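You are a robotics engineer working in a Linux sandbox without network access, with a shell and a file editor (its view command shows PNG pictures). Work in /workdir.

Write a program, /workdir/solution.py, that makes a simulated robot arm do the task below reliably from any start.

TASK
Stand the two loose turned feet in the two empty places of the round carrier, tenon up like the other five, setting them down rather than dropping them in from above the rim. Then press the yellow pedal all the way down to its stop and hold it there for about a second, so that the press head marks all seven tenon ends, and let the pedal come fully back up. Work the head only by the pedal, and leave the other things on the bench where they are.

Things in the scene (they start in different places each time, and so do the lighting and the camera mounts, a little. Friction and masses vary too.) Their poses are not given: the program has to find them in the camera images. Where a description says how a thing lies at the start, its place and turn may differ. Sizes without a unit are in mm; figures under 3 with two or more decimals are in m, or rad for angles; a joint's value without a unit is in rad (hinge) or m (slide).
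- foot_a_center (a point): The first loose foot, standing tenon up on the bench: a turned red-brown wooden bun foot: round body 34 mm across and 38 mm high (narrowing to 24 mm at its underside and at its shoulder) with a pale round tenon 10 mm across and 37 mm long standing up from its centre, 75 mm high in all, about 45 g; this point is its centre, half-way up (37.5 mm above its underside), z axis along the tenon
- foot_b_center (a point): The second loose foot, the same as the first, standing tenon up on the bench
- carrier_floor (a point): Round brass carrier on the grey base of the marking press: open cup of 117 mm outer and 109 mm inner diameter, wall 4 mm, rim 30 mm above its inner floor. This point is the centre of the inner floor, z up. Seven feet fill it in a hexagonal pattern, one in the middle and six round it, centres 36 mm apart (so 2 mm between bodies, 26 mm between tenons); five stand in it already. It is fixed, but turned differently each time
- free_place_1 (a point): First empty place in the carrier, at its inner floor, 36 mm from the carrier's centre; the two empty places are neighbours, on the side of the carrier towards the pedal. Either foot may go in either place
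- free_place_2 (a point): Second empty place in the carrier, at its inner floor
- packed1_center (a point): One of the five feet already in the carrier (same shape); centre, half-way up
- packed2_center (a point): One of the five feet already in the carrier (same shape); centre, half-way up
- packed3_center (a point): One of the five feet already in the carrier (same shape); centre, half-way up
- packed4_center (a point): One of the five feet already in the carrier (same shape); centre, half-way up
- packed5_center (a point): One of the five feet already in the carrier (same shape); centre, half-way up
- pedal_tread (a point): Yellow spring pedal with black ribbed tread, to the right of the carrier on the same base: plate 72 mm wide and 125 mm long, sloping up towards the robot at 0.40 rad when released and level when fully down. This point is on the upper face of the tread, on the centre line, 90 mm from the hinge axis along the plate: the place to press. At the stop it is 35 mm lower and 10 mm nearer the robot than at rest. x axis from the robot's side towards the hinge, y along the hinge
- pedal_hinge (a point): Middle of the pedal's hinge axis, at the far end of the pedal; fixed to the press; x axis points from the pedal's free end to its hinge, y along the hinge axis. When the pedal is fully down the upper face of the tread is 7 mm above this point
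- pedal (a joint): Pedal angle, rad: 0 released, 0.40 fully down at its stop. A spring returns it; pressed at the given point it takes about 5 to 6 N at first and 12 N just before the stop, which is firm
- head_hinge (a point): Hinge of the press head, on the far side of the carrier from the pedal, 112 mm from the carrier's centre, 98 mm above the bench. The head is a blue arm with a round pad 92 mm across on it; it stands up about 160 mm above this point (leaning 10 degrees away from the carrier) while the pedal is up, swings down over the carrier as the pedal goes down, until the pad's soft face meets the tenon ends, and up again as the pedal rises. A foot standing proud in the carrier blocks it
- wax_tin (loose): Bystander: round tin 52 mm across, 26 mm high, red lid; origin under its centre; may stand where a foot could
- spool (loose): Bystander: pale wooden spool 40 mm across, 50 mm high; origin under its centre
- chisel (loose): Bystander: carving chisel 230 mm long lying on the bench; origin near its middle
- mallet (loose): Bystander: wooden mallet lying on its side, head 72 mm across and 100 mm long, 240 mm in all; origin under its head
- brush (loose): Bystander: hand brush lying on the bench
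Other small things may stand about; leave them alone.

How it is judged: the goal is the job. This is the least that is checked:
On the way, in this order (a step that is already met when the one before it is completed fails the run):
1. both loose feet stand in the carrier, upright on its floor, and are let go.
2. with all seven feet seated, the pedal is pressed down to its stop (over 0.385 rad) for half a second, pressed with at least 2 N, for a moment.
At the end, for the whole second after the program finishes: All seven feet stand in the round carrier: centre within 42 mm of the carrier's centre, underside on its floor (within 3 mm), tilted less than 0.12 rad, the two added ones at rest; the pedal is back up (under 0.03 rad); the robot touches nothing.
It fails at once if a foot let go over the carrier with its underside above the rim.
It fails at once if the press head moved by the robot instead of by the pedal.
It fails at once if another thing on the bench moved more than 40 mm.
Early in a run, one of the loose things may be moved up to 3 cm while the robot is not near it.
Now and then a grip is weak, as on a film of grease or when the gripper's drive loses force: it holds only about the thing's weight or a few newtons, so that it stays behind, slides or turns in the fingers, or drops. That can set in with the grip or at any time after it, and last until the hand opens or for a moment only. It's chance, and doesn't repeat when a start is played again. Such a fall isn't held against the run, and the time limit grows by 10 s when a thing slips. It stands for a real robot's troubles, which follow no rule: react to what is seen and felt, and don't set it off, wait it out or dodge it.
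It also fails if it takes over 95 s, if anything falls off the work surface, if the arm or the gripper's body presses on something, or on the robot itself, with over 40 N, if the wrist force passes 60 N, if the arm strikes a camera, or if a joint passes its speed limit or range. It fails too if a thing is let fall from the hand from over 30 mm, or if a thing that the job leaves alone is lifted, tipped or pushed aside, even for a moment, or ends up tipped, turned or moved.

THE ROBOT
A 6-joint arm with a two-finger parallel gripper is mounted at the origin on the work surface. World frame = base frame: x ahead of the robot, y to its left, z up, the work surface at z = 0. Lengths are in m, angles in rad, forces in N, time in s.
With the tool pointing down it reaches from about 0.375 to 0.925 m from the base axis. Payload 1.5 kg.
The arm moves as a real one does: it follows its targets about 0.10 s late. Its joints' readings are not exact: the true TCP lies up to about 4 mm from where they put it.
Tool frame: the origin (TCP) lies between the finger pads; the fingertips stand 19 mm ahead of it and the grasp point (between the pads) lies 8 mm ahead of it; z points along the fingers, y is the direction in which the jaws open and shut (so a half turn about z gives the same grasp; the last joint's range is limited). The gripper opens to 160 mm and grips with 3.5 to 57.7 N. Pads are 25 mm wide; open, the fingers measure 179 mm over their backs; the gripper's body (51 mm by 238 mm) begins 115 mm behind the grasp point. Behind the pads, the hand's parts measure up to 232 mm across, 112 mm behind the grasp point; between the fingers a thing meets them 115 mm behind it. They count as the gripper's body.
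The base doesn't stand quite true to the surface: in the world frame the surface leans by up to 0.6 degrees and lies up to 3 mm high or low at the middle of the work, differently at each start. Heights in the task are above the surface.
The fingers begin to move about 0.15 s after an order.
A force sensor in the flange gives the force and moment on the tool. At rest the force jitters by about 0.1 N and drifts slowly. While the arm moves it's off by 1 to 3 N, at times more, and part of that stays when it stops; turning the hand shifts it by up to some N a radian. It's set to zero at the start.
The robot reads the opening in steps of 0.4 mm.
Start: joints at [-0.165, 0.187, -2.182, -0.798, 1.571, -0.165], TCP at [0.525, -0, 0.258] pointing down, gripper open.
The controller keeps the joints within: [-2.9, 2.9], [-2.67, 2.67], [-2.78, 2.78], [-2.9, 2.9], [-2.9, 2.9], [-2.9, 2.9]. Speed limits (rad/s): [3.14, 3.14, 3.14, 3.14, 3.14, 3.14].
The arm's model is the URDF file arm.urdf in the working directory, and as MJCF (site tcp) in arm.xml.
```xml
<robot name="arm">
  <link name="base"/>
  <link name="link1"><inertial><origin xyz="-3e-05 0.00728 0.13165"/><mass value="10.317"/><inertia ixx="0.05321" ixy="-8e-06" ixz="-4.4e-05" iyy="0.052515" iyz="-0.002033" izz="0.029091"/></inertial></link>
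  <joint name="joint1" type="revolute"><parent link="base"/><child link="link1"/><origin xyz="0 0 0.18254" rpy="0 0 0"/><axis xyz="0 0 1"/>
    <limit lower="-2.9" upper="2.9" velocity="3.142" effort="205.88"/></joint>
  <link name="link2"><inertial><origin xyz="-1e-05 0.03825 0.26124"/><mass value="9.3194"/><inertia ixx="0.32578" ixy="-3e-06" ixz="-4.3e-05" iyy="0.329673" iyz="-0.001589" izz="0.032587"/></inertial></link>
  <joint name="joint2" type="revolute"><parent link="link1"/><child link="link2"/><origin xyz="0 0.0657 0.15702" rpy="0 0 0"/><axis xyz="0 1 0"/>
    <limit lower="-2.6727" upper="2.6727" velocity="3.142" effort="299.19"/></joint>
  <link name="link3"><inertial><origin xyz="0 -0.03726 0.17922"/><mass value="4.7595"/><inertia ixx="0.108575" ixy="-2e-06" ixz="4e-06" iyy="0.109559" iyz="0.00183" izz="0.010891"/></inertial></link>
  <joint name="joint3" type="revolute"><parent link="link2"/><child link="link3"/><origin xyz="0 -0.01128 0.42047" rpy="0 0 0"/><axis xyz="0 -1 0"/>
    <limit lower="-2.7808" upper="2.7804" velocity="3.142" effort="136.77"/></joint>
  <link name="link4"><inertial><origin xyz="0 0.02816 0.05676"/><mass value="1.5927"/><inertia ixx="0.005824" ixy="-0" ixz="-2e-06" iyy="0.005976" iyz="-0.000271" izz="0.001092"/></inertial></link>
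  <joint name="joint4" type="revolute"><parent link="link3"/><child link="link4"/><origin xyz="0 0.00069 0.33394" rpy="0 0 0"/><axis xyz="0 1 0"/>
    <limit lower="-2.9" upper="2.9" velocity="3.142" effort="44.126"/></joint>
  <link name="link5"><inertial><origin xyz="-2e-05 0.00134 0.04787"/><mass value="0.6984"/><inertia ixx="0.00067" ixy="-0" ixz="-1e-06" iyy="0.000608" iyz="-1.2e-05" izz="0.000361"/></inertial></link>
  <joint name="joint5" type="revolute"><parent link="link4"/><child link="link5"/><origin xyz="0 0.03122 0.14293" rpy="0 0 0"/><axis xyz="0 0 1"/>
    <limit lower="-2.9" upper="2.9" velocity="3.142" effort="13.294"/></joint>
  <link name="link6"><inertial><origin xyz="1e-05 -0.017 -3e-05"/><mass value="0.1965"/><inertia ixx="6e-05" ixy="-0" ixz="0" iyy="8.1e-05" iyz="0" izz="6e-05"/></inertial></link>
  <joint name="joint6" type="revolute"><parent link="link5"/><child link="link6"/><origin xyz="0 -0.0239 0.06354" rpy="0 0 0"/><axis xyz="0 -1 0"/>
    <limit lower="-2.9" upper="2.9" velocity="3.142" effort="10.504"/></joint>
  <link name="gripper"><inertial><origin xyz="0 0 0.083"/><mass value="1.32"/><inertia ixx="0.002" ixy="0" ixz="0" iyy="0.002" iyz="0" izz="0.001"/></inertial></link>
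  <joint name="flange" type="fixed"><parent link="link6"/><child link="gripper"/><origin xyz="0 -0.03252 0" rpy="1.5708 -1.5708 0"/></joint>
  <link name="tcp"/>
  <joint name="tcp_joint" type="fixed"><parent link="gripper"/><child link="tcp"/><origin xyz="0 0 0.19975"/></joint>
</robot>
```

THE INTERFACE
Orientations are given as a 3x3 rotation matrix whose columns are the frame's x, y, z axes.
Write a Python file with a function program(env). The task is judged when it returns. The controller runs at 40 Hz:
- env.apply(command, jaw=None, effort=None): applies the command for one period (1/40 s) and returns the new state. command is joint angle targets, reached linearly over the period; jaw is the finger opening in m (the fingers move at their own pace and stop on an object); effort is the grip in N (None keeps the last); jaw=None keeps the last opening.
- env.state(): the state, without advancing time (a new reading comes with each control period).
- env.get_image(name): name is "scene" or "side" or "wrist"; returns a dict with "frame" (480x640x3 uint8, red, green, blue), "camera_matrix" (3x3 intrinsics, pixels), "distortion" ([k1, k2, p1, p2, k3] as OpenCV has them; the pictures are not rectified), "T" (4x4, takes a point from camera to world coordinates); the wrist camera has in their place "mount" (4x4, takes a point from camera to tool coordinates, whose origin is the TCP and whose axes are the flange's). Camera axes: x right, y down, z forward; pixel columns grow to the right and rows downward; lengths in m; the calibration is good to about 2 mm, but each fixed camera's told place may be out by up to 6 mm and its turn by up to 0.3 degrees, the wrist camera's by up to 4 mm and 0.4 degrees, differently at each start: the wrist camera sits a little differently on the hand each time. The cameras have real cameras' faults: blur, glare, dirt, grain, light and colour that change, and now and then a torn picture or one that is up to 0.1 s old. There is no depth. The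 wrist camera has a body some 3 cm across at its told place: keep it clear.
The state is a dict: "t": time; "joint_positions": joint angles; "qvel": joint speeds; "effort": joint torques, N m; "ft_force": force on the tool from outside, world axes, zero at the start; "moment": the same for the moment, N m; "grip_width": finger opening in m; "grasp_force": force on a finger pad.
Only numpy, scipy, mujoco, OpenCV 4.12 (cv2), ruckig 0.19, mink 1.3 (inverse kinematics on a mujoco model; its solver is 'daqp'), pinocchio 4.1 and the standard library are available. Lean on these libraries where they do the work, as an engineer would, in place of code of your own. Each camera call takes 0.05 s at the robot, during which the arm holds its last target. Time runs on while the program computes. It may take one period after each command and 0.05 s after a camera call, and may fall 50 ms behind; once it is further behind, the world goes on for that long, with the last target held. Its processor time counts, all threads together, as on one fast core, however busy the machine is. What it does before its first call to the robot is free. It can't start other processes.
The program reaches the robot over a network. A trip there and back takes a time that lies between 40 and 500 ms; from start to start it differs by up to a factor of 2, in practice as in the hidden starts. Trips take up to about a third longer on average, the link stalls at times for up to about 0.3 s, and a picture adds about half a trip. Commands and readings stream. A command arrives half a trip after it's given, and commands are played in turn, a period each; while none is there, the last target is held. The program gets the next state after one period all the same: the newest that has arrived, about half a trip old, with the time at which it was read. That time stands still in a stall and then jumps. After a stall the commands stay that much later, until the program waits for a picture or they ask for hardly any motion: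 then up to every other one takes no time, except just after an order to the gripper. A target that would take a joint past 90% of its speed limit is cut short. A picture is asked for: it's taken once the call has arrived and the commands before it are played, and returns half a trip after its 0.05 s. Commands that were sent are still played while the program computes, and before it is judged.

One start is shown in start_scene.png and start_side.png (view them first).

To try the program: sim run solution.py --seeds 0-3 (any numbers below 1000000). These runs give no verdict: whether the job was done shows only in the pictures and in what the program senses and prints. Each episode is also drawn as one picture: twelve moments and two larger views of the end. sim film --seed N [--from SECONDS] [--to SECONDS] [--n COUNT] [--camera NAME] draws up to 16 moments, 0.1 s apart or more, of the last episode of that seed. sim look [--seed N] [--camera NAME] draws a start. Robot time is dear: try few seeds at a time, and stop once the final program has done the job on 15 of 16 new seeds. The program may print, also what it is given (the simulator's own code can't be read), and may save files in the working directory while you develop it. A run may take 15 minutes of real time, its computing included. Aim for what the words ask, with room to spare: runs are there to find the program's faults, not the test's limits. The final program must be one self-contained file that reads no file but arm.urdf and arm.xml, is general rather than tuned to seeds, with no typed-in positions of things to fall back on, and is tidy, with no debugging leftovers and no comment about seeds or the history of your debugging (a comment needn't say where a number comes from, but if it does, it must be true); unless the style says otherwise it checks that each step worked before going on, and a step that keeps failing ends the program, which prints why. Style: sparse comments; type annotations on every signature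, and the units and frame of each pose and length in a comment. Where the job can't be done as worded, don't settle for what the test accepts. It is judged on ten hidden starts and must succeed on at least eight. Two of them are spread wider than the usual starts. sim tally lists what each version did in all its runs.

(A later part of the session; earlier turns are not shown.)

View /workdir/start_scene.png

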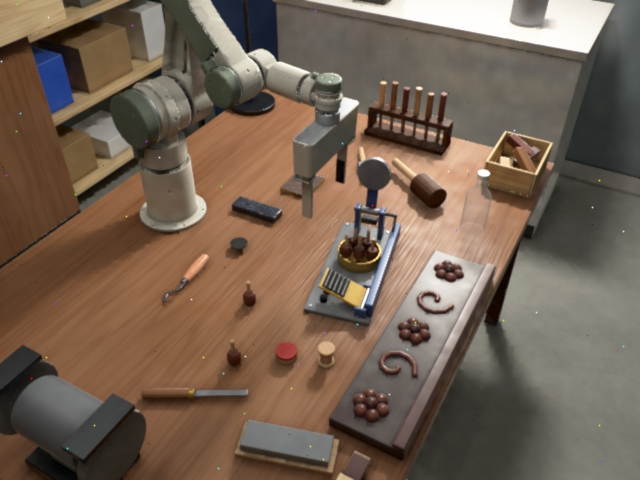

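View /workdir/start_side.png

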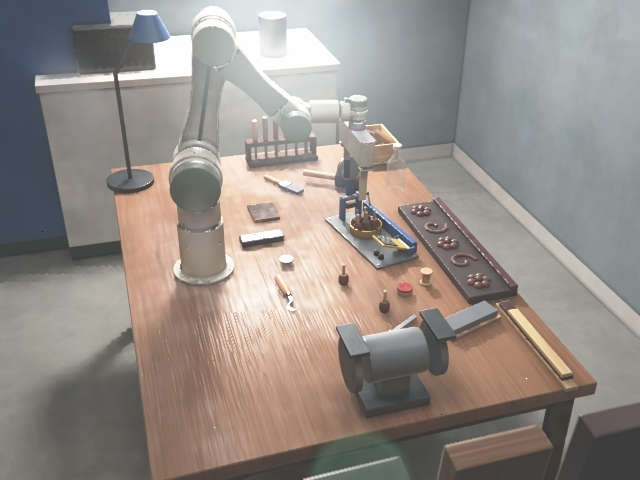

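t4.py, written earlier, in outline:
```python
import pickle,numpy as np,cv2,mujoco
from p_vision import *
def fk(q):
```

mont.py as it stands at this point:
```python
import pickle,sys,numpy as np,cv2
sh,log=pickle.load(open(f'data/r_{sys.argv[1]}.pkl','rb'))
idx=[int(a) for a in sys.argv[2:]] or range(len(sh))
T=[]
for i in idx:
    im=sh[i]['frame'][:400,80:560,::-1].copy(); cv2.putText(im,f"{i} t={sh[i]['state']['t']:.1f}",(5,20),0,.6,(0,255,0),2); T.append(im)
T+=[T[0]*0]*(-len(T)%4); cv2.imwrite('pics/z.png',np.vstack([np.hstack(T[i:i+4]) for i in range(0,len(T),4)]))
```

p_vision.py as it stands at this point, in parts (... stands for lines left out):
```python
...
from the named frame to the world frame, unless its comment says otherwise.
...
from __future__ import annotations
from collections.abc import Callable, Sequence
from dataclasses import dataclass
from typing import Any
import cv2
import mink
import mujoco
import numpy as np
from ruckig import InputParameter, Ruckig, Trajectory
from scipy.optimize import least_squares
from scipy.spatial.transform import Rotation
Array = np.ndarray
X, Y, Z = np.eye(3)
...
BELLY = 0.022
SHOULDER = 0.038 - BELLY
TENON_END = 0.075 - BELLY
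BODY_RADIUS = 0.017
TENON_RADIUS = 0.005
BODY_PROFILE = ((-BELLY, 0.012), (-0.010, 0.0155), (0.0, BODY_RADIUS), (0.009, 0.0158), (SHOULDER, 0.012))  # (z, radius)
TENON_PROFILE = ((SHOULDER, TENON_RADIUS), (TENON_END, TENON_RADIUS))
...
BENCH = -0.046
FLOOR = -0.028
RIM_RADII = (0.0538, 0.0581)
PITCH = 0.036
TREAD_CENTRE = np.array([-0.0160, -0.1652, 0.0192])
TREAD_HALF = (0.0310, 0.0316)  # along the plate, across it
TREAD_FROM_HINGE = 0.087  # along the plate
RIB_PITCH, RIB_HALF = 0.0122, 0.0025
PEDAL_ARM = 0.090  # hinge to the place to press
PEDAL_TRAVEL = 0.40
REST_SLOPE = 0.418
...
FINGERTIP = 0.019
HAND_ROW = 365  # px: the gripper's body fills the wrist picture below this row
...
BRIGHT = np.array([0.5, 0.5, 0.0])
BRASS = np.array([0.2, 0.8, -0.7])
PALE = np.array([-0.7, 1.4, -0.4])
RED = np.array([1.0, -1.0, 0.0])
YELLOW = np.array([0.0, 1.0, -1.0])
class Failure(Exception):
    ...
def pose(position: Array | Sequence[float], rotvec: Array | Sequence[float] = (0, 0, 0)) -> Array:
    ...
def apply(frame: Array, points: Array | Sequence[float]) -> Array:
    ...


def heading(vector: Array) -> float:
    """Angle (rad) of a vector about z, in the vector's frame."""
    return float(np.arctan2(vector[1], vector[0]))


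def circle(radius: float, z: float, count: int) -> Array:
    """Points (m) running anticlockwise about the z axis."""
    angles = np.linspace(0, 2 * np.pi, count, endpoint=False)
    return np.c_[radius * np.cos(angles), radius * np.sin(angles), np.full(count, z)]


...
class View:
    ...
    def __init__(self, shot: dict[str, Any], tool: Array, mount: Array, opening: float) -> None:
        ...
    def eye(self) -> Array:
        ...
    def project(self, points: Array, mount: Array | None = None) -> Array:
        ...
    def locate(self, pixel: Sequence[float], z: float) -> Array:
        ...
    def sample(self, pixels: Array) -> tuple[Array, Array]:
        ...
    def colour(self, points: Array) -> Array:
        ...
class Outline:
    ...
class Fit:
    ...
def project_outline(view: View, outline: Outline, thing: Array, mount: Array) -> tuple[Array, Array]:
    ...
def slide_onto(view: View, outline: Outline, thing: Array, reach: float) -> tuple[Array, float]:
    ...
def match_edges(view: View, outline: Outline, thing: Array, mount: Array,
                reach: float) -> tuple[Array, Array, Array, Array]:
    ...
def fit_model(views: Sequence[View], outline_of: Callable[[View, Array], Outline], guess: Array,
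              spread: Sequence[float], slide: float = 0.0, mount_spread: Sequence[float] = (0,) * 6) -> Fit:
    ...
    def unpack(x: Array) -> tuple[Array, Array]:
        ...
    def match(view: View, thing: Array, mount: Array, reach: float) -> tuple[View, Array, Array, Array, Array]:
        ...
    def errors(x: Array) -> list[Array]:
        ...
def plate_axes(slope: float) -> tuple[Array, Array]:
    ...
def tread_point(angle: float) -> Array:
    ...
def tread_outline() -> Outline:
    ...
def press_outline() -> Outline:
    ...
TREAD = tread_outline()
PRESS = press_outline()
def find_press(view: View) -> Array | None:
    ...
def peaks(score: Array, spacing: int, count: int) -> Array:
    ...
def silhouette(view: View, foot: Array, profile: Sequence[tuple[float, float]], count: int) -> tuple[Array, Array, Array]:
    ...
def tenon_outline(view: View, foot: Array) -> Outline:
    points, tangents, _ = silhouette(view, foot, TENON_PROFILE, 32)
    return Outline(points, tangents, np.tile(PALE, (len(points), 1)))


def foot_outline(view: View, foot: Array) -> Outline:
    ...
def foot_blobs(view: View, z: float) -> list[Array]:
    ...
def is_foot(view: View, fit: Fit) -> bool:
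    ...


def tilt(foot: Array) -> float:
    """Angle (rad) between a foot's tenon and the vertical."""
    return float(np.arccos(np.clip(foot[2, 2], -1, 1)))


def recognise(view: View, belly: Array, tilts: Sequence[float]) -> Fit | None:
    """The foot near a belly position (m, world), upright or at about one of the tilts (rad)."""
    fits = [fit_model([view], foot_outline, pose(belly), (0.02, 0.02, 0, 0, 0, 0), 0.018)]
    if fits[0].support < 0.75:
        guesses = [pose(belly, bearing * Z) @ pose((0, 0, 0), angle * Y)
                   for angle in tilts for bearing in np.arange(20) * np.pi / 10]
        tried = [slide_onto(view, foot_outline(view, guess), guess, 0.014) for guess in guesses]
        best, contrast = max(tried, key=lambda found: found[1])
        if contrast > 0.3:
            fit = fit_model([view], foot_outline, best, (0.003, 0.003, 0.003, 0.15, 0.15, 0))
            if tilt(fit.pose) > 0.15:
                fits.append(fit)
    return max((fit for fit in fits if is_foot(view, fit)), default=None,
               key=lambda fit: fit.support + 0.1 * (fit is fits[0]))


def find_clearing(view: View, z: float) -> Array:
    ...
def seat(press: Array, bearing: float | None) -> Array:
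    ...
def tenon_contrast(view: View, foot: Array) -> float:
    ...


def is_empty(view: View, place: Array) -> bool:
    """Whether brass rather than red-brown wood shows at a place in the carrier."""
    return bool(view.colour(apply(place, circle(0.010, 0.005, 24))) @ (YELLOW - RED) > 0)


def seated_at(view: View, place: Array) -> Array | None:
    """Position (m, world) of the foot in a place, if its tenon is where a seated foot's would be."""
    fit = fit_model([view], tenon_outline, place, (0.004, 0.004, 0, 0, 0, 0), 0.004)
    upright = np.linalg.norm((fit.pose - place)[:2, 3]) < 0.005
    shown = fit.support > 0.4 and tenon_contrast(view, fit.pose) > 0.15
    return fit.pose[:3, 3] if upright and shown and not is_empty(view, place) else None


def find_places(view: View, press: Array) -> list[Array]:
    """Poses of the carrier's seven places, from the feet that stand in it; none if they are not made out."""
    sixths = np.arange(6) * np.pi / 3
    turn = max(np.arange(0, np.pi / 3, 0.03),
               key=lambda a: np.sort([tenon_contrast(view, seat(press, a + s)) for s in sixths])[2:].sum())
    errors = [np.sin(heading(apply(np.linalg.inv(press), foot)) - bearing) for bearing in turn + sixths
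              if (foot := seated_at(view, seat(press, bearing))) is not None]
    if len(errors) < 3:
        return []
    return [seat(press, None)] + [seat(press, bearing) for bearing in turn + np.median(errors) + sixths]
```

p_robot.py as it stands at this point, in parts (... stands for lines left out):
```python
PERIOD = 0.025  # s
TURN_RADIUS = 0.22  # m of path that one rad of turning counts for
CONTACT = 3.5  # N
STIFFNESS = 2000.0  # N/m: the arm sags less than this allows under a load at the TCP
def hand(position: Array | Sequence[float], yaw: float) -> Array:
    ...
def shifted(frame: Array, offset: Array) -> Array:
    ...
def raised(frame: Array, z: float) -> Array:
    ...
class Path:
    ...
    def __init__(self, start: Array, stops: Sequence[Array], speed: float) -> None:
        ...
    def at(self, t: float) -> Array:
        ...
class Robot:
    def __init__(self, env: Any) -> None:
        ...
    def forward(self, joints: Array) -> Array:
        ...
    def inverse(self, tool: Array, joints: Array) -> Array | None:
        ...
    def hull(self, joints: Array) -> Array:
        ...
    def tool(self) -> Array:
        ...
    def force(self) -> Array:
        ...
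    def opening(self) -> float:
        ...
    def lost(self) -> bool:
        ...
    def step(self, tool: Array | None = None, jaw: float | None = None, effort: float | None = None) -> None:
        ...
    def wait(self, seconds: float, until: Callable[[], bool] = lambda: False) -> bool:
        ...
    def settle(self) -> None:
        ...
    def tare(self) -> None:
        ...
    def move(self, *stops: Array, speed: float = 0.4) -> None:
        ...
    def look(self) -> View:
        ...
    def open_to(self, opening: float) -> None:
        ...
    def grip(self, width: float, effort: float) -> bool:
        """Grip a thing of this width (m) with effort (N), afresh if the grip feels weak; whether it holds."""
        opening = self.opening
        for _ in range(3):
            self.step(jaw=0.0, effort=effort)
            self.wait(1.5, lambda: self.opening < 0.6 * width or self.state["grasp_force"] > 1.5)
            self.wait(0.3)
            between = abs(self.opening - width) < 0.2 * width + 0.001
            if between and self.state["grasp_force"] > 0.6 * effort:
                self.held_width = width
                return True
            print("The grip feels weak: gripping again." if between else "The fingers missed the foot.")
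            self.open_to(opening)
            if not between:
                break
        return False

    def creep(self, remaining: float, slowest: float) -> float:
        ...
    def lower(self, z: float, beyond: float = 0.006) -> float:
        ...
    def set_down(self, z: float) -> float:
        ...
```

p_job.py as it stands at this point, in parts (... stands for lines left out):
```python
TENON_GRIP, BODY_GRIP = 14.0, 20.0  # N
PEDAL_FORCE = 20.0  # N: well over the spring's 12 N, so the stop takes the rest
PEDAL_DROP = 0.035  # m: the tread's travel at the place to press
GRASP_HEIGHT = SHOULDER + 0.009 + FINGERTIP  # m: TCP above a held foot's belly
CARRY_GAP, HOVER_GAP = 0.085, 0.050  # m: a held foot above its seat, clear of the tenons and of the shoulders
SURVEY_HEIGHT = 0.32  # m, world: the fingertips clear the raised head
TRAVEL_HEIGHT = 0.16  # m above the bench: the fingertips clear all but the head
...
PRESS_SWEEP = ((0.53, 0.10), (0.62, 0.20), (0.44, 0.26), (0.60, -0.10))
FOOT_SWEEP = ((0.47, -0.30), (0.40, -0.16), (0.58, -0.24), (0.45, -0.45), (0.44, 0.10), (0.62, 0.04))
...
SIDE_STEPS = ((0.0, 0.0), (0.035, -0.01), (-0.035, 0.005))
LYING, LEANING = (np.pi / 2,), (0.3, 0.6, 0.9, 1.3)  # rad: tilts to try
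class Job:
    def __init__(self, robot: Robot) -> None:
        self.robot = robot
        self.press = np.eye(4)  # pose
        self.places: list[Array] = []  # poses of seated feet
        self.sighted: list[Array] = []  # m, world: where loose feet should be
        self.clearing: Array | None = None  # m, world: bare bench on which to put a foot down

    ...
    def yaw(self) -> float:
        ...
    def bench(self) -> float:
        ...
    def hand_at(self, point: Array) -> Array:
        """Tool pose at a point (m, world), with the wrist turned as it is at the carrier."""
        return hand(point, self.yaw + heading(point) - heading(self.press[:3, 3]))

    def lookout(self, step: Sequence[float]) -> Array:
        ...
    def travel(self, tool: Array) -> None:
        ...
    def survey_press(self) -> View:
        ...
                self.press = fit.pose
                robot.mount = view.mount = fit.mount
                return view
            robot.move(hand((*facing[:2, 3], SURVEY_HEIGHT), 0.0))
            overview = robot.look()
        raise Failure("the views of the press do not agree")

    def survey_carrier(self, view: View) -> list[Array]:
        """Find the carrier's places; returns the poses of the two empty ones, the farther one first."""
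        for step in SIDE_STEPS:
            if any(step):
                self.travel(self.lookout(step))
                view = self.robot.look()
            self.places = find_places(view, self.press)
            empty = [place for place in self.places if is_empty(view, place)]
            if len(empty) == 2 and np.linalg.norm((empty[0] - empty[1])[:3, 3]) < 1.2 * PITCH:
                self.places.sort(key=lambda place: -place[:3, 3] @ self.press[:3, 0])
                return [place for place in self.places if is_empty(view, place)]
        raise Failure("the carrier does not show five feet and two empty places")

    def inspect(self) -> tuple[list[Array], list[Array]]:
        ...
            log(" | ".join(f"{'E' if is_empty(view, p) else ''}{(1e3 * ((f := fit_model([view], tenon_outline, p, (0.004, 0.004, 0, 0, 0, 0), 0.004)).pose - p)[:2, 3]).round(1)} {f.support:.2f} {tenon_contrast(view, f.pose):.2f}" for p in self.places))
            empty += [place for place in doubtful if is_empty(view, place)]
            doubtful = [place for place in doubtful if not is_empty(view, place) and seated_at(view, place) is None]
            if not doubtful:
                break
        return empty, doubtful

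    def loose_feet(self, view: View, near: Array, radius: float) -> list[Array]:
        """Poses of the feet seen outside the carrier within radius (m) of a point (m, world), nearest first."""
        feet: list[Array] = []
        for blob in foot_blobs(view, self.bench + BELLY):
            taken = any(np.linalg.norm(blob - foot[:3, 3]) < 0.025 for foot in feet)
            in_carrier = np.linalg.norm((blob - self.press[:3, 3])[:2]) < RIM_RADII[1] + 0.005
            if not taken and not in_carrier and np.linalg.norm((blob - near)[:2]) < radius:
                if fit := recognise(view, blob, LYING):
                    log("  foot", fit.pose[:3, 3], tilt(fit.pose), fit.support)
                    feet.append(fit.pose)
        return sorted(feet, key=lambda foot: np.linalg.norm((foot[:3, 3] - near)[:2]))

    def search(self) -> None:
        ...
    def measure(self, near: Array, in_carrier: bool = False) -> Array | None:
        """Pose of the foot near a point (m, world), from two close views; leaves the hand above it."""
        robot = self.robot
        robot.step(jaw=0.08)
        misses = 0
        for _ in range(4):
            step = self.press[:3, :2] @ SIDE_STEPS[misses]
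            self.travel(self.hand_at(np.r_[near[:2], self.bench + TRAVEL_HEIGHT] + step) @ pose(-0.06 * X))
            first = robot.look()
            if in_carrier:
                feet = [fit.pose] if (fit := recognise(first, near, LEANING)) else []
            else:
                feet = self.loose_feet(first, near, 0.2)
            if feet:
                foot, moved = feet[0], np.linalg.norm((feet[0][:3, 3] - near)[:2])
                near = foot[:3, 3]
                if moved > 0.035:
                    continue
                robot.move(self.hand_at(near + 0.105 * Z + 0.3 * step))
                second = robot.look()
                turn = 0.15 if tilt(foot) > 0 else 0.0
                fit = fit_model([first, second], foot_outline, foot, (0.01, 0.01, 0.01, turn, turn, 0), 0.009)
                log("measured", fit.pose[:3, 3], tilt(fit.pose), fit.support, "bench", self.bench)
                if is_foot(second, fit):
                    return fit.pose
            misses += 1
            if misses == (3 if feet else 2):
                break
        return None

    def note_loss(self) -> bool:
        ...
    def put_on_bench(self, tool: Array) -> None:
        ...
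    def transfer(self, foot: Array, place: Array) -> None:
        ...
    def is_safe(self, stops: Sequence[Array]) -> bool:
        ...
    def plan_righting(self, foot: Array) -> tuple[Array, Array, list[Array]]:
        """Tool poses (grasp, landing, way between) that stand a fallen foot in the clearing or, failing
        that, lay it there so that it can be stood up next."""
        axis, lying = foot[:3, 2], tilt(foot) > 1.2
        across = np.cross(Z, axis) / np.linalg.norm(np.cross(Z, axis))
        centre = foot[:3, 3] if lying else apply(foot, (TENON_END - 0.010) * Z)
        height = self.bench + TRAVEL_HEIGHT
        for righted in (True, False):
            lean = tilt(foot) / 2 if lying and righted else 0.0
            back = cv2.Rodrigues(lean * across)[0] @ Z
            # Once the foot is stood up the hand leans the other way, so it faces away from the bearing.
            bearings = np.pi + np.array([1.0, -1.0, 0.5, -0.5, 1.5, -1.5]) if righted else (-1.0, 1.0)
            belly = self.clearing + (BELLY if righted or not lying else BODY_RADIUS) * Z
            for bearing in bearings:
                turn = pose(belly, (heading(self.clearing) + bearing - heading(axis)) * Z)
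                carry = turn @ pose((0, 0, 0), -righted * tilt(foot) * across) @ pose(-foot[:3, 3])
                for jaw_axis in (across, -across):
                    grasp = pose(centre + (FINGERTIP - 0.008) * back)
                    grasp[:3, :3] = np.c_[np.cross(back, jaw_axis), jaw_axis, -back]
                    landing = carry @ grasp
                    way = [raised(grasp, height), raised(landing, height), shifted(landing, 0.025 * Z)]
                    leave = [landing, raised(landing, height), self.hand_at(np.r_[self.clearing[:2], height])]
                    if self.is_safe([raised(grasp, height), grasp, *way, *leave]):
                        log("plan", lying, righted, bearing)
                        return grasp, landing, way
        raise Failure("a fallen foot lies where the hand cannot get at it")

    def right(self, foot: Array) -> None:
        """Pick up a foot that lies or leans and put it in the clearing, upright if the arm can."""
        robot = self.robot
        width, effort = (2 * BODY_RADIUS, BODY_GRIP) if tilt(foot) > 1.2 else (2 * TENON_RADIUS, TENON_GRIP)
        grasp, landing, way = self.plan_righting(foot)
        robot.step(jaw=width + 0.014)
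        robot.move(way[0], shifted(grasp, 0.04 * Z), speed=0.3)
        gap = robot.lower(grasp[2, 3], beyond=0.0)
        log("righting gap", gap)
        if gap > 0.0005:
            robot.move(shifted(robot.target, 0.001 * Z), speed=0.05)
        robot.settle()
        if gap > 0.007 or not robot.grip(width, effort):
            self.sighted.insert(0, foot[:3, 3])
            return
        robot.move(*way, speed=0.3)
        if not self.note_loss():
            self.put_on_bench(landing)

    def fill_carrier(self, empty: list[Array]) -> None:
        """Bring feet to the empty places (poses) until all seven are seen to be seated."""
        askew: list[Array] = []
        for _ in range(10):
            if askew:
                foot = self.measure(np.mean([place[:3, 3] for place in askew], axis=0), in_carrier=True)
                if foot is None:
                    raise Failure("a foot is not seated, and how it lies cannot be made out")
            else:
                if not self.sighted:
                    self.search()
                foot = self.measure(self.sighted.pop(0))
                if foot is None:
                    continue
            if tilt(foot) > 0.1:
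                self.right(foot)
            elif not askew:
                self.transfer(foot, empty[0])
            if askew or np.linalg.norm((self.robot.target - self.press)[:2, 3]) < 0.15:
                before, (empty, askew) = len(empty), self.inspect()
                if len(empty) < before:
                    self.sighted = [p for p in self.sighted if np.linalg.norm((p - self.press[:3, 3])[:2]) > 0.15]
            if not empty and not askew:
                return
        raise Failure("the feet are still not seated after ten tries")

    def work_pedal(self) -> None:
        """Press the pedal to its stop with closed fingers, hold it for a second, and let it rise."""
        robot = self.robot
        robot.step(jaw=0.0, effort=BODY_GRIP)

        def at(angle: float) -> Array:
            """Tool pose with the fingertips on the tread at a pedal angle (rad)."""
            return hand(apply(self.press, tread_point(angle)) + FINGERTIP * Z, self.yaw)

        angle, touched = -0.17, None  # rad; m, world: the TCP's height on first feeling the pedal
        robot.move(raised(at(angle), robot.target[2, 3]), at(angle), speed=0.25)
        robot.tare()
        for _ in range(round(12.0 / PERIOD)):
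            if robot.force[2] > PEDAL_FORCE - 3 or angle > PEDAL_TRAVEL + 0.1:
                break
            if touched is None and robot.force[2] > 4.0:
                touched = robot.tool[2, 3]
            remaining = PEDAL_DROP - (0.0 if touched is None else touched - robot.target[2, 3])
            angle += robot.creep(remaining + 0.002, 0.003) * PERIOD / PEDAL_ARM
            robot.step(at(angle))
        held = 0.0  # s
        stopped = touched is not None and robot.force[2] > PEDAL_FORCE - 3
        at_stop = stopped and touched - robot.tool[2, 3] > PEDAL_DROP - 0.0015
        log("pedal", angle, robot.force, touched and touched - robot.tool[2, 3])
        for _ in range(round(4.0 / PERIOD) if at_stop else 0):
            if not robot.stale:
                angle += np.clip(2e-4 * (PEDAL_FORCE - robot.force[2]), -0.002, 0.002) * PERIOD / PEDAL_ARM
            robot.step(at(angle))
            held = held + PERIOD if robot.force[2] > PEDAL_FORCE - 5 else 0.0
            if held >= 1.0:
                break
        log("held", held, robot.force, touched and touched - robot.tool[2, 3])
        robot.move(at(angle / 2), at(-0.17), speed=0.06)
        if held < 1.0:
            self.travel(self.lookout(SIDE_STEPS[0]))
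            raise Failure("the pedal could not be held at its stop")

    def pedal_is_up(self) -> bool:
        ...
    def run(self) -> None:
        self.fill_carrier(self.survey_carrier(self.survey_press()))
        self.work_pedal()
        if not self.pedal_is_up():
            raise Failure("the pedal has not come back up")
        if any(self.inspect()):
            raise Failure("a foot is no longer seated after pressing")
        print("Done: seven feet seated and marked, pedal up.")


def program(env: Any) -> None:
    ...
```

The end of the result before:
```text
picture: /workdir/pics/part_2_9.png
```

```bash
cd /workdir; python3 - <<'E'
import pickle,numpy as np,cv2
sh=pickle.load(open('data/s_21288.pkl','rb'))[0]
cv2.imwrite('pics/z.png',np.hstack([cv2.resize(sh[0]['frame'][280:480,0:260,::-1],None,fx=3,fy=3),cv2.resize(sh[1]['frame'][260:460,280:540,::-1],None,fx=3,fy=3)]))
s=open('p_vision.py').read()
s=s.replace('''def seated_at(view: View, place: Array) -> Array | None:
    """Position (m, world) of the foot in a place, if its tenon is where a seated foot's would be."""
    fit = fit_model([view], tenon_outline, place, (0.004, 0.004, 0, 0, 0, 0), 0.004)
    upright = np.linalg.norm((fit.pose - place)[:2, 3]) < 0.005
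''','''def seated_at(view: View, place: Array, tolerance: float) -> Array | None:
    """Position (m, world) of the foot in a place, if its tenon is within tolerance (m) of a seated foot's."""
    fit = fit_model([view], tenon_outline, place, (0.004, 0.004, 0, 0, 0, 0), tolerance)
    upright = np.linalg.norm((fit.pose - place)[:2, 3]) < tolerance
''').replace("seated_at(view, seat(press, bearing))","seated_at(view, seat(press, bearing), 0.005)")
s=s.replace('''def recognise(view: View, belly: Array, tilts: Sequence[float]) -> Fit | None:
    """The foot near a belly position (m, world), upright or at about one of the tilts (rad)."""
    fits = [fit_model([view], foot_outline, pose(belly), (0.02, 0.02, 0, 0, 0, 0), 0.018)]''','''def recognise(view: View, belly: Array, tilts: Sequence[float], reach: float) -> Fit | None:
    """The foot within reach (m) of a belly position (m, world), upright or at about one of the tilts (rad)."""
    fits = [fit_model([view], foot_outline, pose(belly), (0.02, 0.02, 0, 0, 0, 0), reach)]''').replace("guess, 0.014) for guess","guess, 0.8 * reach) for guess").replace("(0.003, 0.003, 0.003, 0.15, 0.15, 0))","(0.002, 0.002, 0.002, 0.15, 0.15, 0))")
s=s.replace('''        if contrast > 0.3:
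''','''        if contrast > 0.3:
''')
open('p_vision.py','w').write(s)

s=open('p_robot.py').read()
s=s.replace('''self.wait(1.5, lambda: self.opening < 0.6 * width or self.state["grasp_force"] > 1.5)
            self.wait(0.3)
            between = abs(self.opening - width) < 0.2 * width + 0.001''','''self.wait(1.0, lambda: self.opening < width + 0.003)
            self.wait(0.3)
            between = 0.7 * width < self.opening < width + 0.003''')
open('p_robot.py','w').write(s)

s=open('p_job.py').read()
s=s.replace('''        self.places: list[Array] = []  # poses of seated feet
''','''        self.packed: list[Array] = []  # poses of the five feet that came in the carrier
        self.places: list[Array] = []  # poses of feet seated in the two other places, the farther one first
''')
s=s.replace('''with the wrist turned as it is at the carrier."""
        return hand(point, self.yaw + heading(point) - heading(self.press[:3, 3]))''','''turned as at the carrier as far as the last joint's range allows."""
        return hand(point, min(self.yaw, heading(point) + 2.3))''')
a=s.index("    def survey_carrier"); b=s.index("    def loose_feet")
s=s[:a]+'''    def survey_carrier(self, view: View) -> None:
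        """Find the carrier's five feet and its two empty places."""
        for step in SIDE_STEPS:
            if any(step):
                self.travel(self.lookout(step))
                view = self.robot.look()
            places = sorted(find_places(view, self.press), key=lambda place: -place[:3, 3] @ self.press[:3, 0])
            self.places = [place for place in places if is_empty(view, place)]
            self.packed = [place for place in places if not is_empty(view, place)]
            if len(self.places) == 2 and distance(*(place[:3, 3] for place in self.places)) < 1.2 * PITCH:
                return
        raise Failure("the carrier does not show five feet and two empty places")

    def inspect(self, places: Sequence[Array], tolerance: float) -> tuple[list[Array], list[Array]]:
        """Of these places (poses), the empty ones and those with a foot not seated to within tolerance (m)."""
        empty, askew = [], list(places)
        for step in SIDE_STEPS:
            self.travel(self.lookout(step))
            view = self.robot.look()
            log(" | ".join(f"{'E' if is_empty(view, p) else ''}{(1e3 * ((f := fit_model([view], tenon_outline, p, (0.004, 0.004, 0, 0, 0, 0), 0.004)).pose - p)[:2, 3]).round(1)} {f.support:.2f} {tenon_contrast(view, f.pose):.2f}" for p in places))
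            empty += [place for place in askew if is_empty(view, place)]
            askew = [place for place in askew if not is_empty(view, place) and seated_at(view, place, tolerance) is None]
            if not askew:
                break
        return empty, askew

    def check_carrier(self) -> None:
        if any(self.inspect(self.packed + self.places, 0.007)):
            raise Failure("not all seven feet are seen to be seated")

'''+s[b:]
s=s.replace("np.linalg.norm(blob - foot[:3, 3]) < 0.025","distance(blob, foot[:3, 3]) < 0.025").replace("np.linalg.norm((blob - self.press[:3, 3])[:2])","distance(blob, self.press[:3, 3])").replace("np.linalg.norm((blob - near)[:2])","distance(blob, near)").replace("np.linalg.norm((foot[:3, 3] - near)[:2])","distance(foot[:3, 3], near)").replace("np.linalg.norm((feet[0][:3, 3] - near)[:2])","distance(feet[0][:3, 3], near)")
s=s.replace("recognise(view, blob, LYING)","recognise(view, blob, LYING, 0.018)").replace("recognise(first, near, LEANING)","recognise(first, near, LEANING, 0.013)").replace("robot.step(jaw=0.08)","robot.step(jaw=0.06)")
a=s.index("    def fill_carrier"); b=s.index("    def work_pedal")
s=s[:a]+'''    def fill_carrier(self) -> None:
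        """Bring feet to the two places until both are seen to be seated."""
        empty, askew = self.places, []
        for _ in range(10):
            if askew:
                foot = self.measure(np.mean([place[:3, 3] for place in askew], axis=0), in_carrier=True)
                if foot is None or any(distance(foot[:3, 3], other[:3, 3]) < 0.02 for other in self.packed):
                    raise Failure("a foot is not seated, and how it lies cannot be made out")
            else:
                if not self.sighted:
                    self.search()
                foot = self.measure(self.sighted.pop(0))
                if foot is None:
                    continue
            if tilt(foot) > 0.15:
                self.right(foot)
            else:
                self.transfer(foot, (askew or empty)[0])
            if askew or distance(self.robot.target[:3, 3], self.press[:3, 3]) < 0.15:
                before, (empty, askew) = len(empty), self.inspect(self.places, 0.0045)
                if len(empty) < before or askew:
                    self.sighted = [spot for spot in self.sighted if distance(spot, self.press[:3, 3]) > 0.15]
            if not empty and not askew:
                return
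        raise Failure("the feet are still not seated after ten tries")

'''+s[b:]
s=s.replace('''        self.fill_carrier(self.survey_carrier(self.survey_press()))
''','''        self.survey_carrier(self.survey_press())
        self.fill_carrier()
        self.check_carrier()
''').replace('''        if any(self.inspect()):
            raise Failure("a foot is no longer seated after pressing")
''','''        self.check_carrier()
''')
s=s.replace("PEDAL_DROP - 0.0015","PEDAL_DROP - 0.003")
s=s.replace('''        robot.move(way[0], shifted(grasp, 0.04 * Z), speed=0.3)
        gap = robot.lower(grasp[2, 3], beyond=0.0)
        log("righting gap", gap)
        if gap > 0.0005:
            robot.move(shifted(robot.target, 0.001 * Z), speed=0.05)
        robot.settle()
''','''        robot.move(way[0], shifted(grasp, 0.03 * Z), speed=0.3)
        gap = robot.lower(grasp[2, 3], beyond=0.0)
        robot.wait(0.3)
        log("righting gap", gap, robot.force)
        if gap > 0.0005 or robot.force[2] > 2.0:
            robot.move(shifted(robot.target, 0.0015 * Z), speed=0.05)
            robot.settle()
''')
s=s.replace('''        centre = foot[:3, 3] if lying else''','''        foot = raised(foot, self.bench + BODY_RADIUS)
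        centre = foot[:3, 3] if lying else''')
open('p_job.py','w').write(s)
s=open('p_vision.py').read()
s=s.replace('''def circle(''','''def distance(a: Array, b: Array) -> float:
    """Level distance (m) between two points in the same frame."""
    return float(np.linalg.norm((a - b)[:2]))


def circle(''',1)
open('p_vision.py','w').write(s)
E
```

View /workdir/pics/z.png

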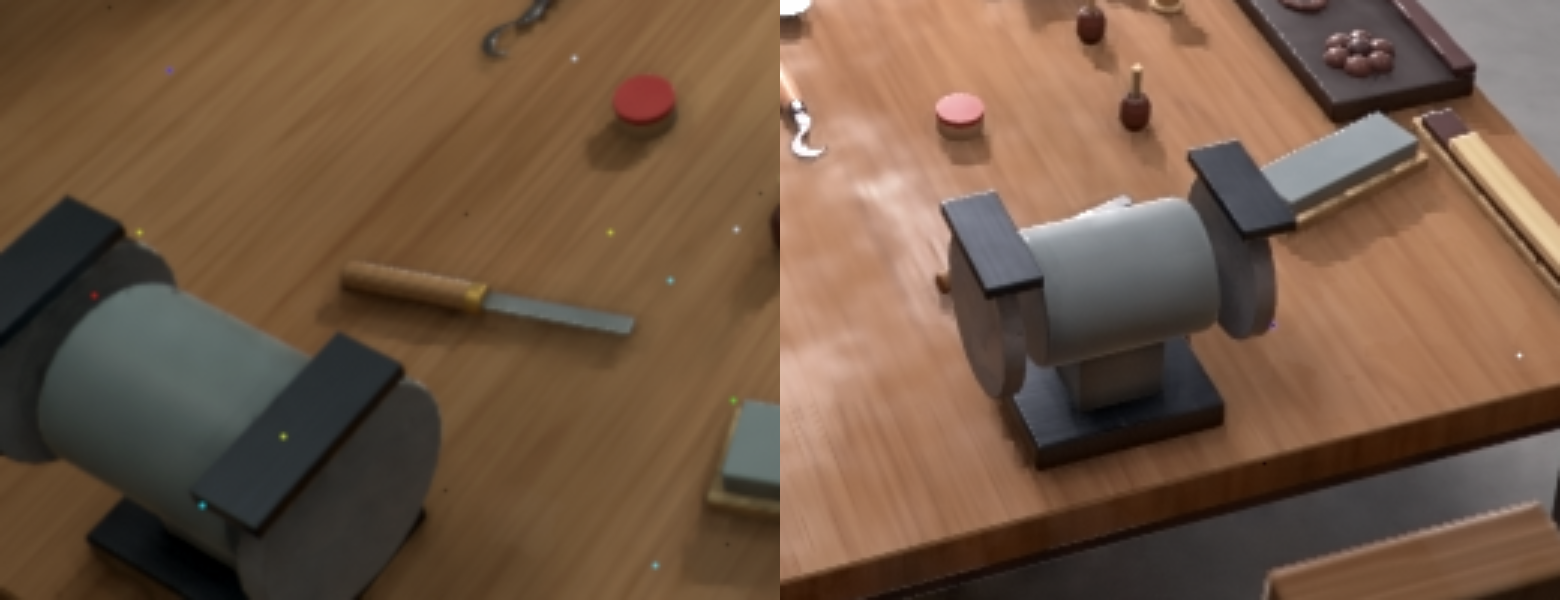

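```bash
cd /workdir; cat > t10.py <<'E'
from t4 import *
import glob
np.set_printoptions(precision=2)
sh=pickle.load(open('data/s_21288.pkl','rb'))[0]
a,b=[View(s,s['T'],np.eye(4),0) for s in sh[:2]]
for z in (.15,.2,.25,.3): print(z,a.locate((134,404),z),b.locate((432.7,307),z))
for f in sorted(glob.glob('data/r_*.pkl')):
    n=f[7:-4]; vs,sh,log=load(n); P=sh[-1]['press']
    if int(n) in RUNS: P=shifted(P,.002*Z) if 0 else pose(P[:3,3]+.0015*Z,heading(P[:3,0])*Z)
    pl=find_places(vs[2],P)
    vals=np.array([[vs[2].colour(apply(p,s))@(YELLOW-RED) for s in circle(.010,.005,24).reshape(6,4,3)] for p in pl])
    print(n,'min',vals.min(1),'med',np.median(vals,1))
E
python3 t10.py
```

```text
0.15 [ 0.48 -0.66  0.15] [ 0.57 -0.6   0.15]
0.2 [ 0.51 -0.68  0.2 ] [ 0.54 -0.66  0.2 ]
0.25 [ 0.54 -0.71  0.25] [ 0.51 -0.72  0.25]
0.3 [ 0.58 -0.73  0.3 ] [ 0.48 -0.78  0.3 ]
11631 min [-0.22 -0.2  -0.23 -0.22 -0.23  0.29  0.29] med [-0.18 -0.15 -0.19 -0.2  -0.16  0.3   0.29]
13702 min [-0.18 -0.29 -0.21 -0.22  0.27  0.11 -0.19] med [-0.16 -0.2  -0.19 -0.17  0.3   0.17 -0.16]
2265 min [-0.25 -0.27 -0.25 -0.26  0.2   0.08 -0.26] med [-0.25 -0.24 -0.2  -0.21  0.21  0.16 -0.23]
24593 min [-0.28 -0.27 -0.28 -0.26  0.25  0.24 -0.27] med [-0.25 -0.26 -0.24 -0.22  0.26  0.26 -0.23]
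45500 min [-0.26 -0.24 -0.26 -0.26 -0.26  0.27  0.27] med [-0.21 -0.18 -0.24 -0.25 -0.2   0.28  0.28]
49045 min [-0.28 -0.28 -0.25 -0.26  0.2   0.19 -0.27] med [-0.17 -0.2  -0.22 -0.22  0.21  0.2  -0.21]
49871 min [-0.2  -0.23 -0.23 -0.24  0.31  0.3  -0.2 ] med [-0.16 -0.18 -0.19 -0.19  0.31  0.31 -0.15]
56045 min [-0.22 -0.24 -0.27 -0.29  0.21  0.19 -0.19] med [-0.21 -0.19 -0.21 -0.23  0.21  0.21 -0.17]
58437 min [-0.23 -0.22 -0.35 -0.25 -0.25  0.25  0.26] med [-0.18 -0.19 -0.23 -0.23 -0.19  0.27  0.29]
60117 min [-0.22 -0.29 -0.27 -0.29  0.22  0.21 -0.24] med [-0.21 -0.25 -0.23 -0.23  0.23  0.23 -0.21]
Traceback (most recent call last):
  File "/workdir/t10.py", line 12, in <module>
    print(n,'min',vals.min(1),'med',np.median(vals,1))
                  ~~~~~~~~^^^
numpy.exceptions.AxisError: axis 1 is out of bounds for array of dimension 1
```

```bash
cd /workdir; cat > t11.py <<'E'
from t4 import *
import sys
np.set_printoptions(precision=2)
vs,sh,log=load(sys.argv[1]); P=sh[-1]['press']; print([round(s['state']['t'],1) for s in sh])
for i in (2,3):
  v=vs[i]; sixths=np.arange(6)*np.pi/3
  turn=max(np.arange(0,np.pi/3,.03),key=lambda a:np.sort([tenon_contrast(v,seat(P,a+s)) for s in sixths])[2:].sum()); print(turn)
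  for b in turn+sixths:
    p=seat(P,b); f=fit_model([v],tenon_outline,p,(.004,.004,0,0,0,0),.005); print(1e3*(f.pose-p)[:2,3],f.support,tenon_contrast(v,f.pose),is_empty(v,p))
  break
cv2.imwrite('pics/z.png',cv2.resize(sh[2]['frame'][20:240,200:440,::-1],None,fx=3,fy=3))
E
python3 t11.py 61224
```

View /workdir/pics/z.png

```text
[1.6, 4.0, 6.7, 9.5, 11.8, 13.3, 18.3, 19.9, 21.4, 37.2, 38.6, 47.7, 49.0, 62.8, 64.1, 75.1, 77.7, 78.9, 89.8]
0.44999999999999996
[4.43 2.61] 0.59375 0.598889923095703 False
[1.96 5.49] 0.5 0.29083948135375975 False
[0.29 0.44] 0.90625 0.5032350540161132 False
[-0.76  1.03] 0.90625 0.6467401981353759 False
[-0.  0.] 0.0 0.04604578018188476 True
[-3.12  1.22] 0.21875 0.14142837524414062 True
```

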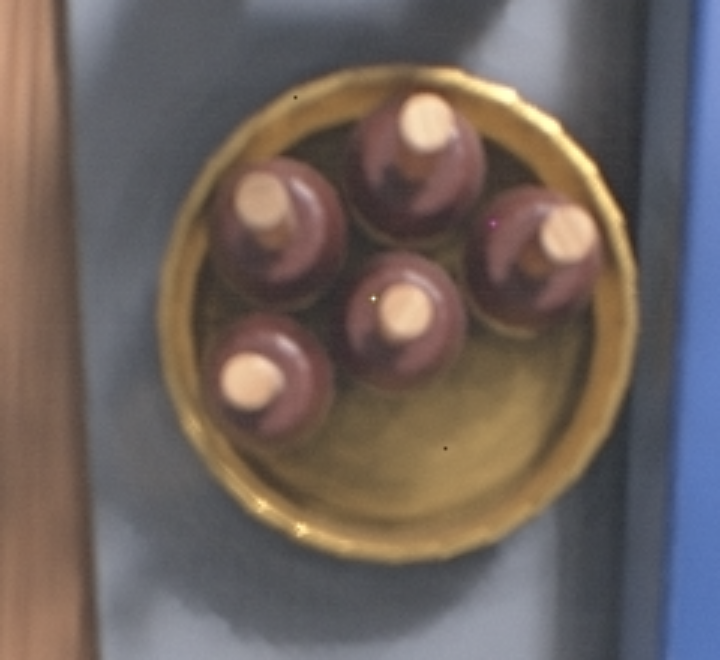

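```bash
cd /workdir; python3 - <<'E'
s=open('p_vision.py').read()
s=s.replace('''    points, tangents, _ = silhouette(view, foot, TENON_PROFILE, 32)
    return Outline(points, tangents, np.tile(PALE, (len(points), 1)))''','''    """The tenon's silhouette and its end face, which stays pale when the side is in shadow."""
    side, tangents, _ = silhouette(view, foot, TENON_PROFILE, 24)
    ring = circle(1.0, 0.0, 24)
    points = np.r_[side, TENON_RADIUS * ring + TENON_END * Z]
    return Outline(points, np.r_[tangents, np.cross(Z, ring)], np.tile(PALE, (len(points), 1)))''')
s=s.replace('''    """Whether brass rather than red-brown wood shows at a place in the carrier."""
    return bool(view.colour(apply(place, circle(0.010, 0.005, 24))) @ (YELLOW - RED) > 0)''','''    """Whether brass rather than red-brown wood shows all round a place in the carrier."""
    sectors = apply(place, circle(0.010, 0.005, 24)).reshape(6, 4, 3)
    return all(view.colour(sector) @ (YELLOW - RED) > -0.03 for sector in sectors)''')
open('p_vision.py','w').write(s)
E
cat > t10.py <<'E'
from t4 import *
import glob
np.set_printoptions(precision=2)
for f in sorted(glob.glob('data/r_*.pkl')):
    n=f[7:-4]; vs,sh,log=load(n); P=sh[-1]['press']
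    for v in vs: v.mount=sh[0]['mount']
    P=find_press(vs[0]); f=fit_model(vs[:3],lambda *_:PRESS,P,(.01,.01,.005,.0012,.0012,.03),.012,(.0007,.0007,0,.0008,.0008,.0008)); P=f.pose
    for v in vs: v.mount=f.mount
    pl=find_places(vs[2],P); R=[]; E=[]
    for v in vs[2:]:
        if np.linalg.norm(v.tool[:3,3]-vs[2].tool[:3,3])>.01: continue
        for p in pl:
            if is_empty(v,p): E.append(min(v.colour(apply(p,s))@(YELLOW-RED) for s in circle(.010,.005,24).reshape(6,4,3))); continue
            g=fit_model([v],tenon_outline,p,(.004,.004,0,0,0,0),.007); R.append((1e3*distance(g.pose[:3,3],p[:3,3]),g.support,tenon_contrast(v,g.pose)))
    R=np.array(R); print(n,len(R),'off med/max',np.median(R[:,0]).round(1),R[:,0].max().round(1),'min support/contrast',R[:,1:].min(0),'empty',len(E),np.min(E).round(2), 'bearings',[round(np.degrees(heading(apply(np.linalg.inv(P),p[:3,3])))) for p in pl if is_empty(vs[2],p)])
E
python3 t10.py
```

```text
11631 32 off med/max 0.8 1.8 min support/contrast [0.69 0.42] empty 3 0.28 bearings [-101, -41]
13702 32 off med/max 0.7 1.5 min support/contrast [0.56 0.4 ] empty 3 0.12 bearings [-141, -81]
2265 30 off med/max 0.6 1.2 min support/contrast [0.79 0.79] empty 5 0.09 bearings [-125, -65]
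24593 30 off med/max 1.4 2.1 min support/contrast [0.69 0.63] empty 5 0.24 bearings [-145, -85]
45500 65 off med/max 2.6 6.4 min support/contrast [0.77 0.57] empty 12 0.26 bearings [-100, -40]
49045 16 off med/max 0.7 1.3 min support/contrast [0.81 0.73] empty 5 0.17 bearings [-130, -70]
49871 36 off med/max 0.4 0.8 min support/contrast [0.73 0.43] empty 6 0.3 bearings [-139, -79]
56045 32 off med/max 0.6 4.0 min support/contrast [0.75 0.48] empty 3 0.19 bearings [-127, -67]
58437 30 off med/max 0.9 1.1 min support/contrast [0.69 0.52] empty 5 0.24 bearings [-106, -46]
60117 30 off med/max 1.1 2.0 min support/contrast [0.65 0.49] empty 5 0.21 bearings [-139, -79]
61224 18 off med/max 0.6 1.4 min support/contrast [0.71 0.5 ] empty 3 0.11 bearings [-96, -36]
63008 32 off med/max 0.8 1.3 min support/contrast [0.79 0.68] empty 3 0.17 bearings [-130, -70]
651 36 off med/max 0.9 2.3 min support/contrast [0.77 0.24] empty 6 0.1 bearings [-146, -86]
```

```bash
cd /workdir; (cat p_vision.py p_robot.py p_job.py p_dev.py; echo "LO,HI=1.6,3.0"; cat p_hook.py) > drop.py; sim run drop.py --seeds 12-16 | grep -v 'drawn'
```

```text
seed 12: ran (53.6 s, 5.16 s of it while the program computed)
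  peaks (forces smoothed over 0.04 s; joint_speed as a share of its limit): {'wrist_N': 9.67, 'joint_speed': 0.61}
  printed:
      6.75 press [0.5612 0.25   0.0528] -0.1343 0.6452 mount [-0.9964 -0.8764 -0.2261]
      9.55   foot [ 0.5421 -0.1991  0.0288] 0.0 0.8171
      9.55   foot [ 0.4885 -0.4175  0.0288] 0.0 0.9375
     12.03   foot [ 0.5416 -0.2     0.0288] 0.0 0.9659
     13.56 measured [ 0.5414 -0.2002  0.0291] 0.0 0.6375 bench 0.0068
    FORCED DROP 17.15 [ 0.4596 -0.0101  0.1763]
     17.90 lowered 0.05 [ 0.8654 -1.4894 -0.7485] 0.0004 [-82.2791 -64.5705  85.    ]
    The foot slipped out of the fingers.
     17.90 lost [0.4214 0.1024 0.1769]
     19.24 E[-8.2 -0.8] 0.21 -0.04 | E[-0.3 -3.7] 0.23 -0.03
     25.44   foot [ 0.4902 -0.4175  0.0288] 0.0 0.9432
     27.03 measured [ 0.4899 -0.4176  0.0296] 0.0 0.75 bench 0.0068
     36.62 lowered -0.0029 [-0.2435  0.2462  5.7555] 0.0095 [ 0.     -0.     -2.8723]
     38.58 [-0.1  1.3] 0.83 0.83 | E[-0.6 -3.4] 0.21 0.03
     50.48   foot [0.3528 0.1415 0.0241] 1.7152 0.7407
    Stopped: the arm cannot reach [0.352 0.083 0.178].
    data/r_90951.pkl
seed 13: ran (60.93 s, 1.82 s of it while the program computed)
  peaks (forces smoothed over 0.04 s; joint_speed as a share of its limit): {'wrist_N': 26.51, 'joint_speed': 0.59}
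  printed:
      6.71 press [0.5757 0.2194 0.0524] -0.0947 0.7578 mount [-0.5097 -2.9701 -0.1162]
      9.53   foot [ 0.5725 -0.1889  0.0284] 0.0 0.7875
      9.53   foot [ 0.4114 -0.3789  0.0284] 0.0 0.9873
     12.11   foot [ 0.5721 -0.1894  0.0284] 0.0 1.0
     13.73 measured [ 0.5719 -0.1894  0.0273] 0.0 0.9125 bench 0.0064
    FORCED DROP 18.8083 [0.5735 0.1832 0.1674]
     19.45 lowered 0.0532 [-0.0654  0.4523 -0.2179] 0.0028 [ 0.     -0.     53.1688]
    The foot slipped out of the fingers.
     19.45 lost [0.5731 0.1833 0.1406]
     21.27 [-8.1  1.3] 0.88 0.84 | E[0. 0.] 0.00 0.15
     22.48 [-7.6  1.1] 0.77 0.79 | E[3.8 5.8] 0.12 0.09
     23.95 [-8.7  1.1] 0.85 0.74 | E[ 2.5 -1.7] 0.23 0.21
     26.34 measured [0.5652 0.1843 0.0513] 0.0 0.55 bench 0.0064
     32.44 lowered 0.0055 [-0.6004 -0.2195  5.2145] 0.0095 [0.     0.     5.5242]
     34.15 [0.2 1.3] 0.81 0.82 | E[-1.4 -0.4] 0.04 0.08
     36.77   foot [ 0.4104 -0.3802  0.0284] 0.0 0.9545
     38.29 measured [ 0.4103 -0.3803  0.0259] 0.0 0.95 bench 0.0064
     47.42 lowered -0.0021 [-0.2772  0.1605  5.0026] 0.0095 [ 0.     -0.     -2.1011]
     49.19 [0.4 1.1] 0.83 0.83 | [0.1 0.4] 0.79 0.97
     49.42 [1.3 1.3] 0.90 0.76 | [-0.9 -1. ] 0.75 0.88 | [-0.2 -0.8] 0.83 0.91 | [-0.7 -0.8] 0.85 0.75 | [ 0.  -0.8] 0.85 0.87 | [0.2 0.9] 0.83 0.82 | [0.1 0.1] 0.81 0.98
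     55.44 pedal 0.4223 [-6.5296 -0.5822 17.6347] 0.0357
     56.44 held 1.0 [-10.2255  -0.6136  23.8597] 0.0358
     58.98 up 1.0 0.6466 [ 0.4462 -0.3062 -0.4984]
     59.21 [1.5 1.3] 0.90 0.79 | [-0.6 -1. ] 0.73 0.89 | [ 0.2 -0.8] 0.83 0.93 | [-0.5 -0.8] 0.81 0.75 | [ 0.3 -0.8] 0.85 0.86 | [0.5 0.8] 0.83 0.87 | [0.3 0. ] 0.81 0.98
    Done: seven feet seated and marked, pedal up.
    data/r_52051.pkl
seed 14: ran (23.27 s, 1.86 s of it while the program computed)
  peaks (forces smoothed over 0.04 s; joint_speed as a share of its limit): {'wrist_N': 3.32, 'joint_speed': 0.61}
  printed:
      6.77 press [0.4924 0.2431 0.0487] 0.1428 0.75 mount [ 1.3963 -2.2768  0.316 ]
      9.72   foot [ 0.5006 -0.1173  0.0247] 0.0 0.6
      9.72   foot [ 0.3859 -0.3386  0.0247] 0.0 0.9375
     12.46   foot [ 0.3855 -0.34    0.0247] 0.0 0.9773
     14.14 measured [ 0.3855 -0.34    0.0239] 0.0 0.7875 bench 0.0027
    FORCED DROP 17.8917 [ 0.3879 -0.144   0.1718]
     18.70 lowered 0.05 [-0.3869  0.7636 -0.4241] 0.0004 [-107.2997 -137.4501   85.    ]
    The foot slipped out of the fingers.
     18.70 lost [0.3906 0.0203 0.1723]
     20.55   foot [0.3402 0.0224 0.0071] 1.4001 0.7195
    Stopped: the arm cannot reach [ 0.37  -0.038  0.163].
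    data/r_29524.pkl
seed 15: ran (89.23 s, 14.09 s of it while the program computed)
  peaks (forces smoothed over 0.04 s; joint_speed as a share of its limit): {'wrist_N': 11.49, 'joint_speed': 0.58}
  printed:
      6.84 press [0.5922 0.118  0.0507] -0.1787 0.7751 mount [-1.9505  1.1777 -0.4419]
      9.51   foot [ 0.48   -0.3256  0.0267] 0.0 0.9545
      9.51   foot [ 0.678  -0.4875  0.0264] 1.6423 0.5
     12.12   foot [ 0.4793 -0.3256  0.0267] 0.0 0.875
     13.50 measured [ 0.4794 -0.3257  0.0237] 0.0 0.7975 bench 0.0047
    FORCED DROP 17.2 [ 0.4447 -0.0737  0.1741]
     17.92 lowered 0.05 [-3.3403 -0.1399  0.975 ] 0.0004 [-43.9424 -30.0735  85.    ]
    The foot slipped out of the fingers.
     17.92 lost [0.4837 0.0048 0.1746]
     19.05 E[ 3.2 -2.5] 0.17 0.10 | E[-7.2  2. ] 0.40 0.16
     20.42   foot [ 0.453  -0.0096  0.0267] 0.0 0.9091
     21.86 measured [ 0.4529 -0.0097  0.0241] 0.0 0.7 bench 0.0047
     29.27 lowered -0.0012 [-1.3766 -1.0102  4.9865] 0.0095 [ 0.     -0.     -1.1724]
     31.10 [-0.3  0.2] 0.79 0.89 | E[-1.5 -1.3] 0.12 0.09
     38.61   foot [ 0.68   -0.4864  0.0262] 1.6559 0.5152
     45.94   foot [ 0.679  -0.4871  0.026 ] 1.6598 0.4853
     53.26   foot [ 0.679  -0.4868  0.0266] 1.6473 0.4848
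     60.68   foot [ 0.6808 -0.4866  0.0261] 1.6652 0.5152
     67.98   foot [ 0.6796 -0.4867  0.0264] 1.6398 0.5152
     75.48   foot [ 0.679  -0.4867  0.026 ] 1.6343 0.5152
     82.70   foot [ 0.6802 -0.4865  0.0263] 1.6222 0.5152
    Stopped: the feet are still not seated after ten tries.
    data/r_94860.pkl
seed 16: ran (24.62 s, 1.74 s of it while the program computed)
  peaks (forces smoothed over 0.04 s; joint_speed as a share of its limit): {'wrist_N': 5.26, 'joint_speed': 0.59}
  printed:
      6.81 press [0.5171 0.2076 0.0528] -0.0622 0.7383 mount [ 1.1157 -0.0053  0.2529]
      9.66   foot [ 0.6499 -0.0916  0.0288] 0.0 0.6296
      9.66   foot [ 0.5668 -0.4276  0.0288] 0.0 0.9375
     12.47   foot [ 0.567  -0.4278  0.0288] 0.0 0.9318
     13.97 measured [ 0.5667 -0.4278  0.0311] 0.0 0.75 bench 0.0068
    FORCED DROP 18.175 [ 0.4357 -0.0908  0.1784]
     18.96 lowered 0.05 [3.5207 3.3716 0.1918] 0.0004 [-106.7051  -90.6731   85.    ]
    The foot slipped out of the fingers.
     18.96 lost [0.3884 0.0412 0.1785]
     20.36 E[-2.1  4. ] 0.27 0.12 | E[ 0.8 -1. ] 0.08 0.08
     21.93   foot [0.3528 0.0678 0.0071] 1.5954 0.8293
    Stopped: the arm cannot reach [ 0.371 -0.008  0.167].
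    data/r_72288.pkl
5 run
```

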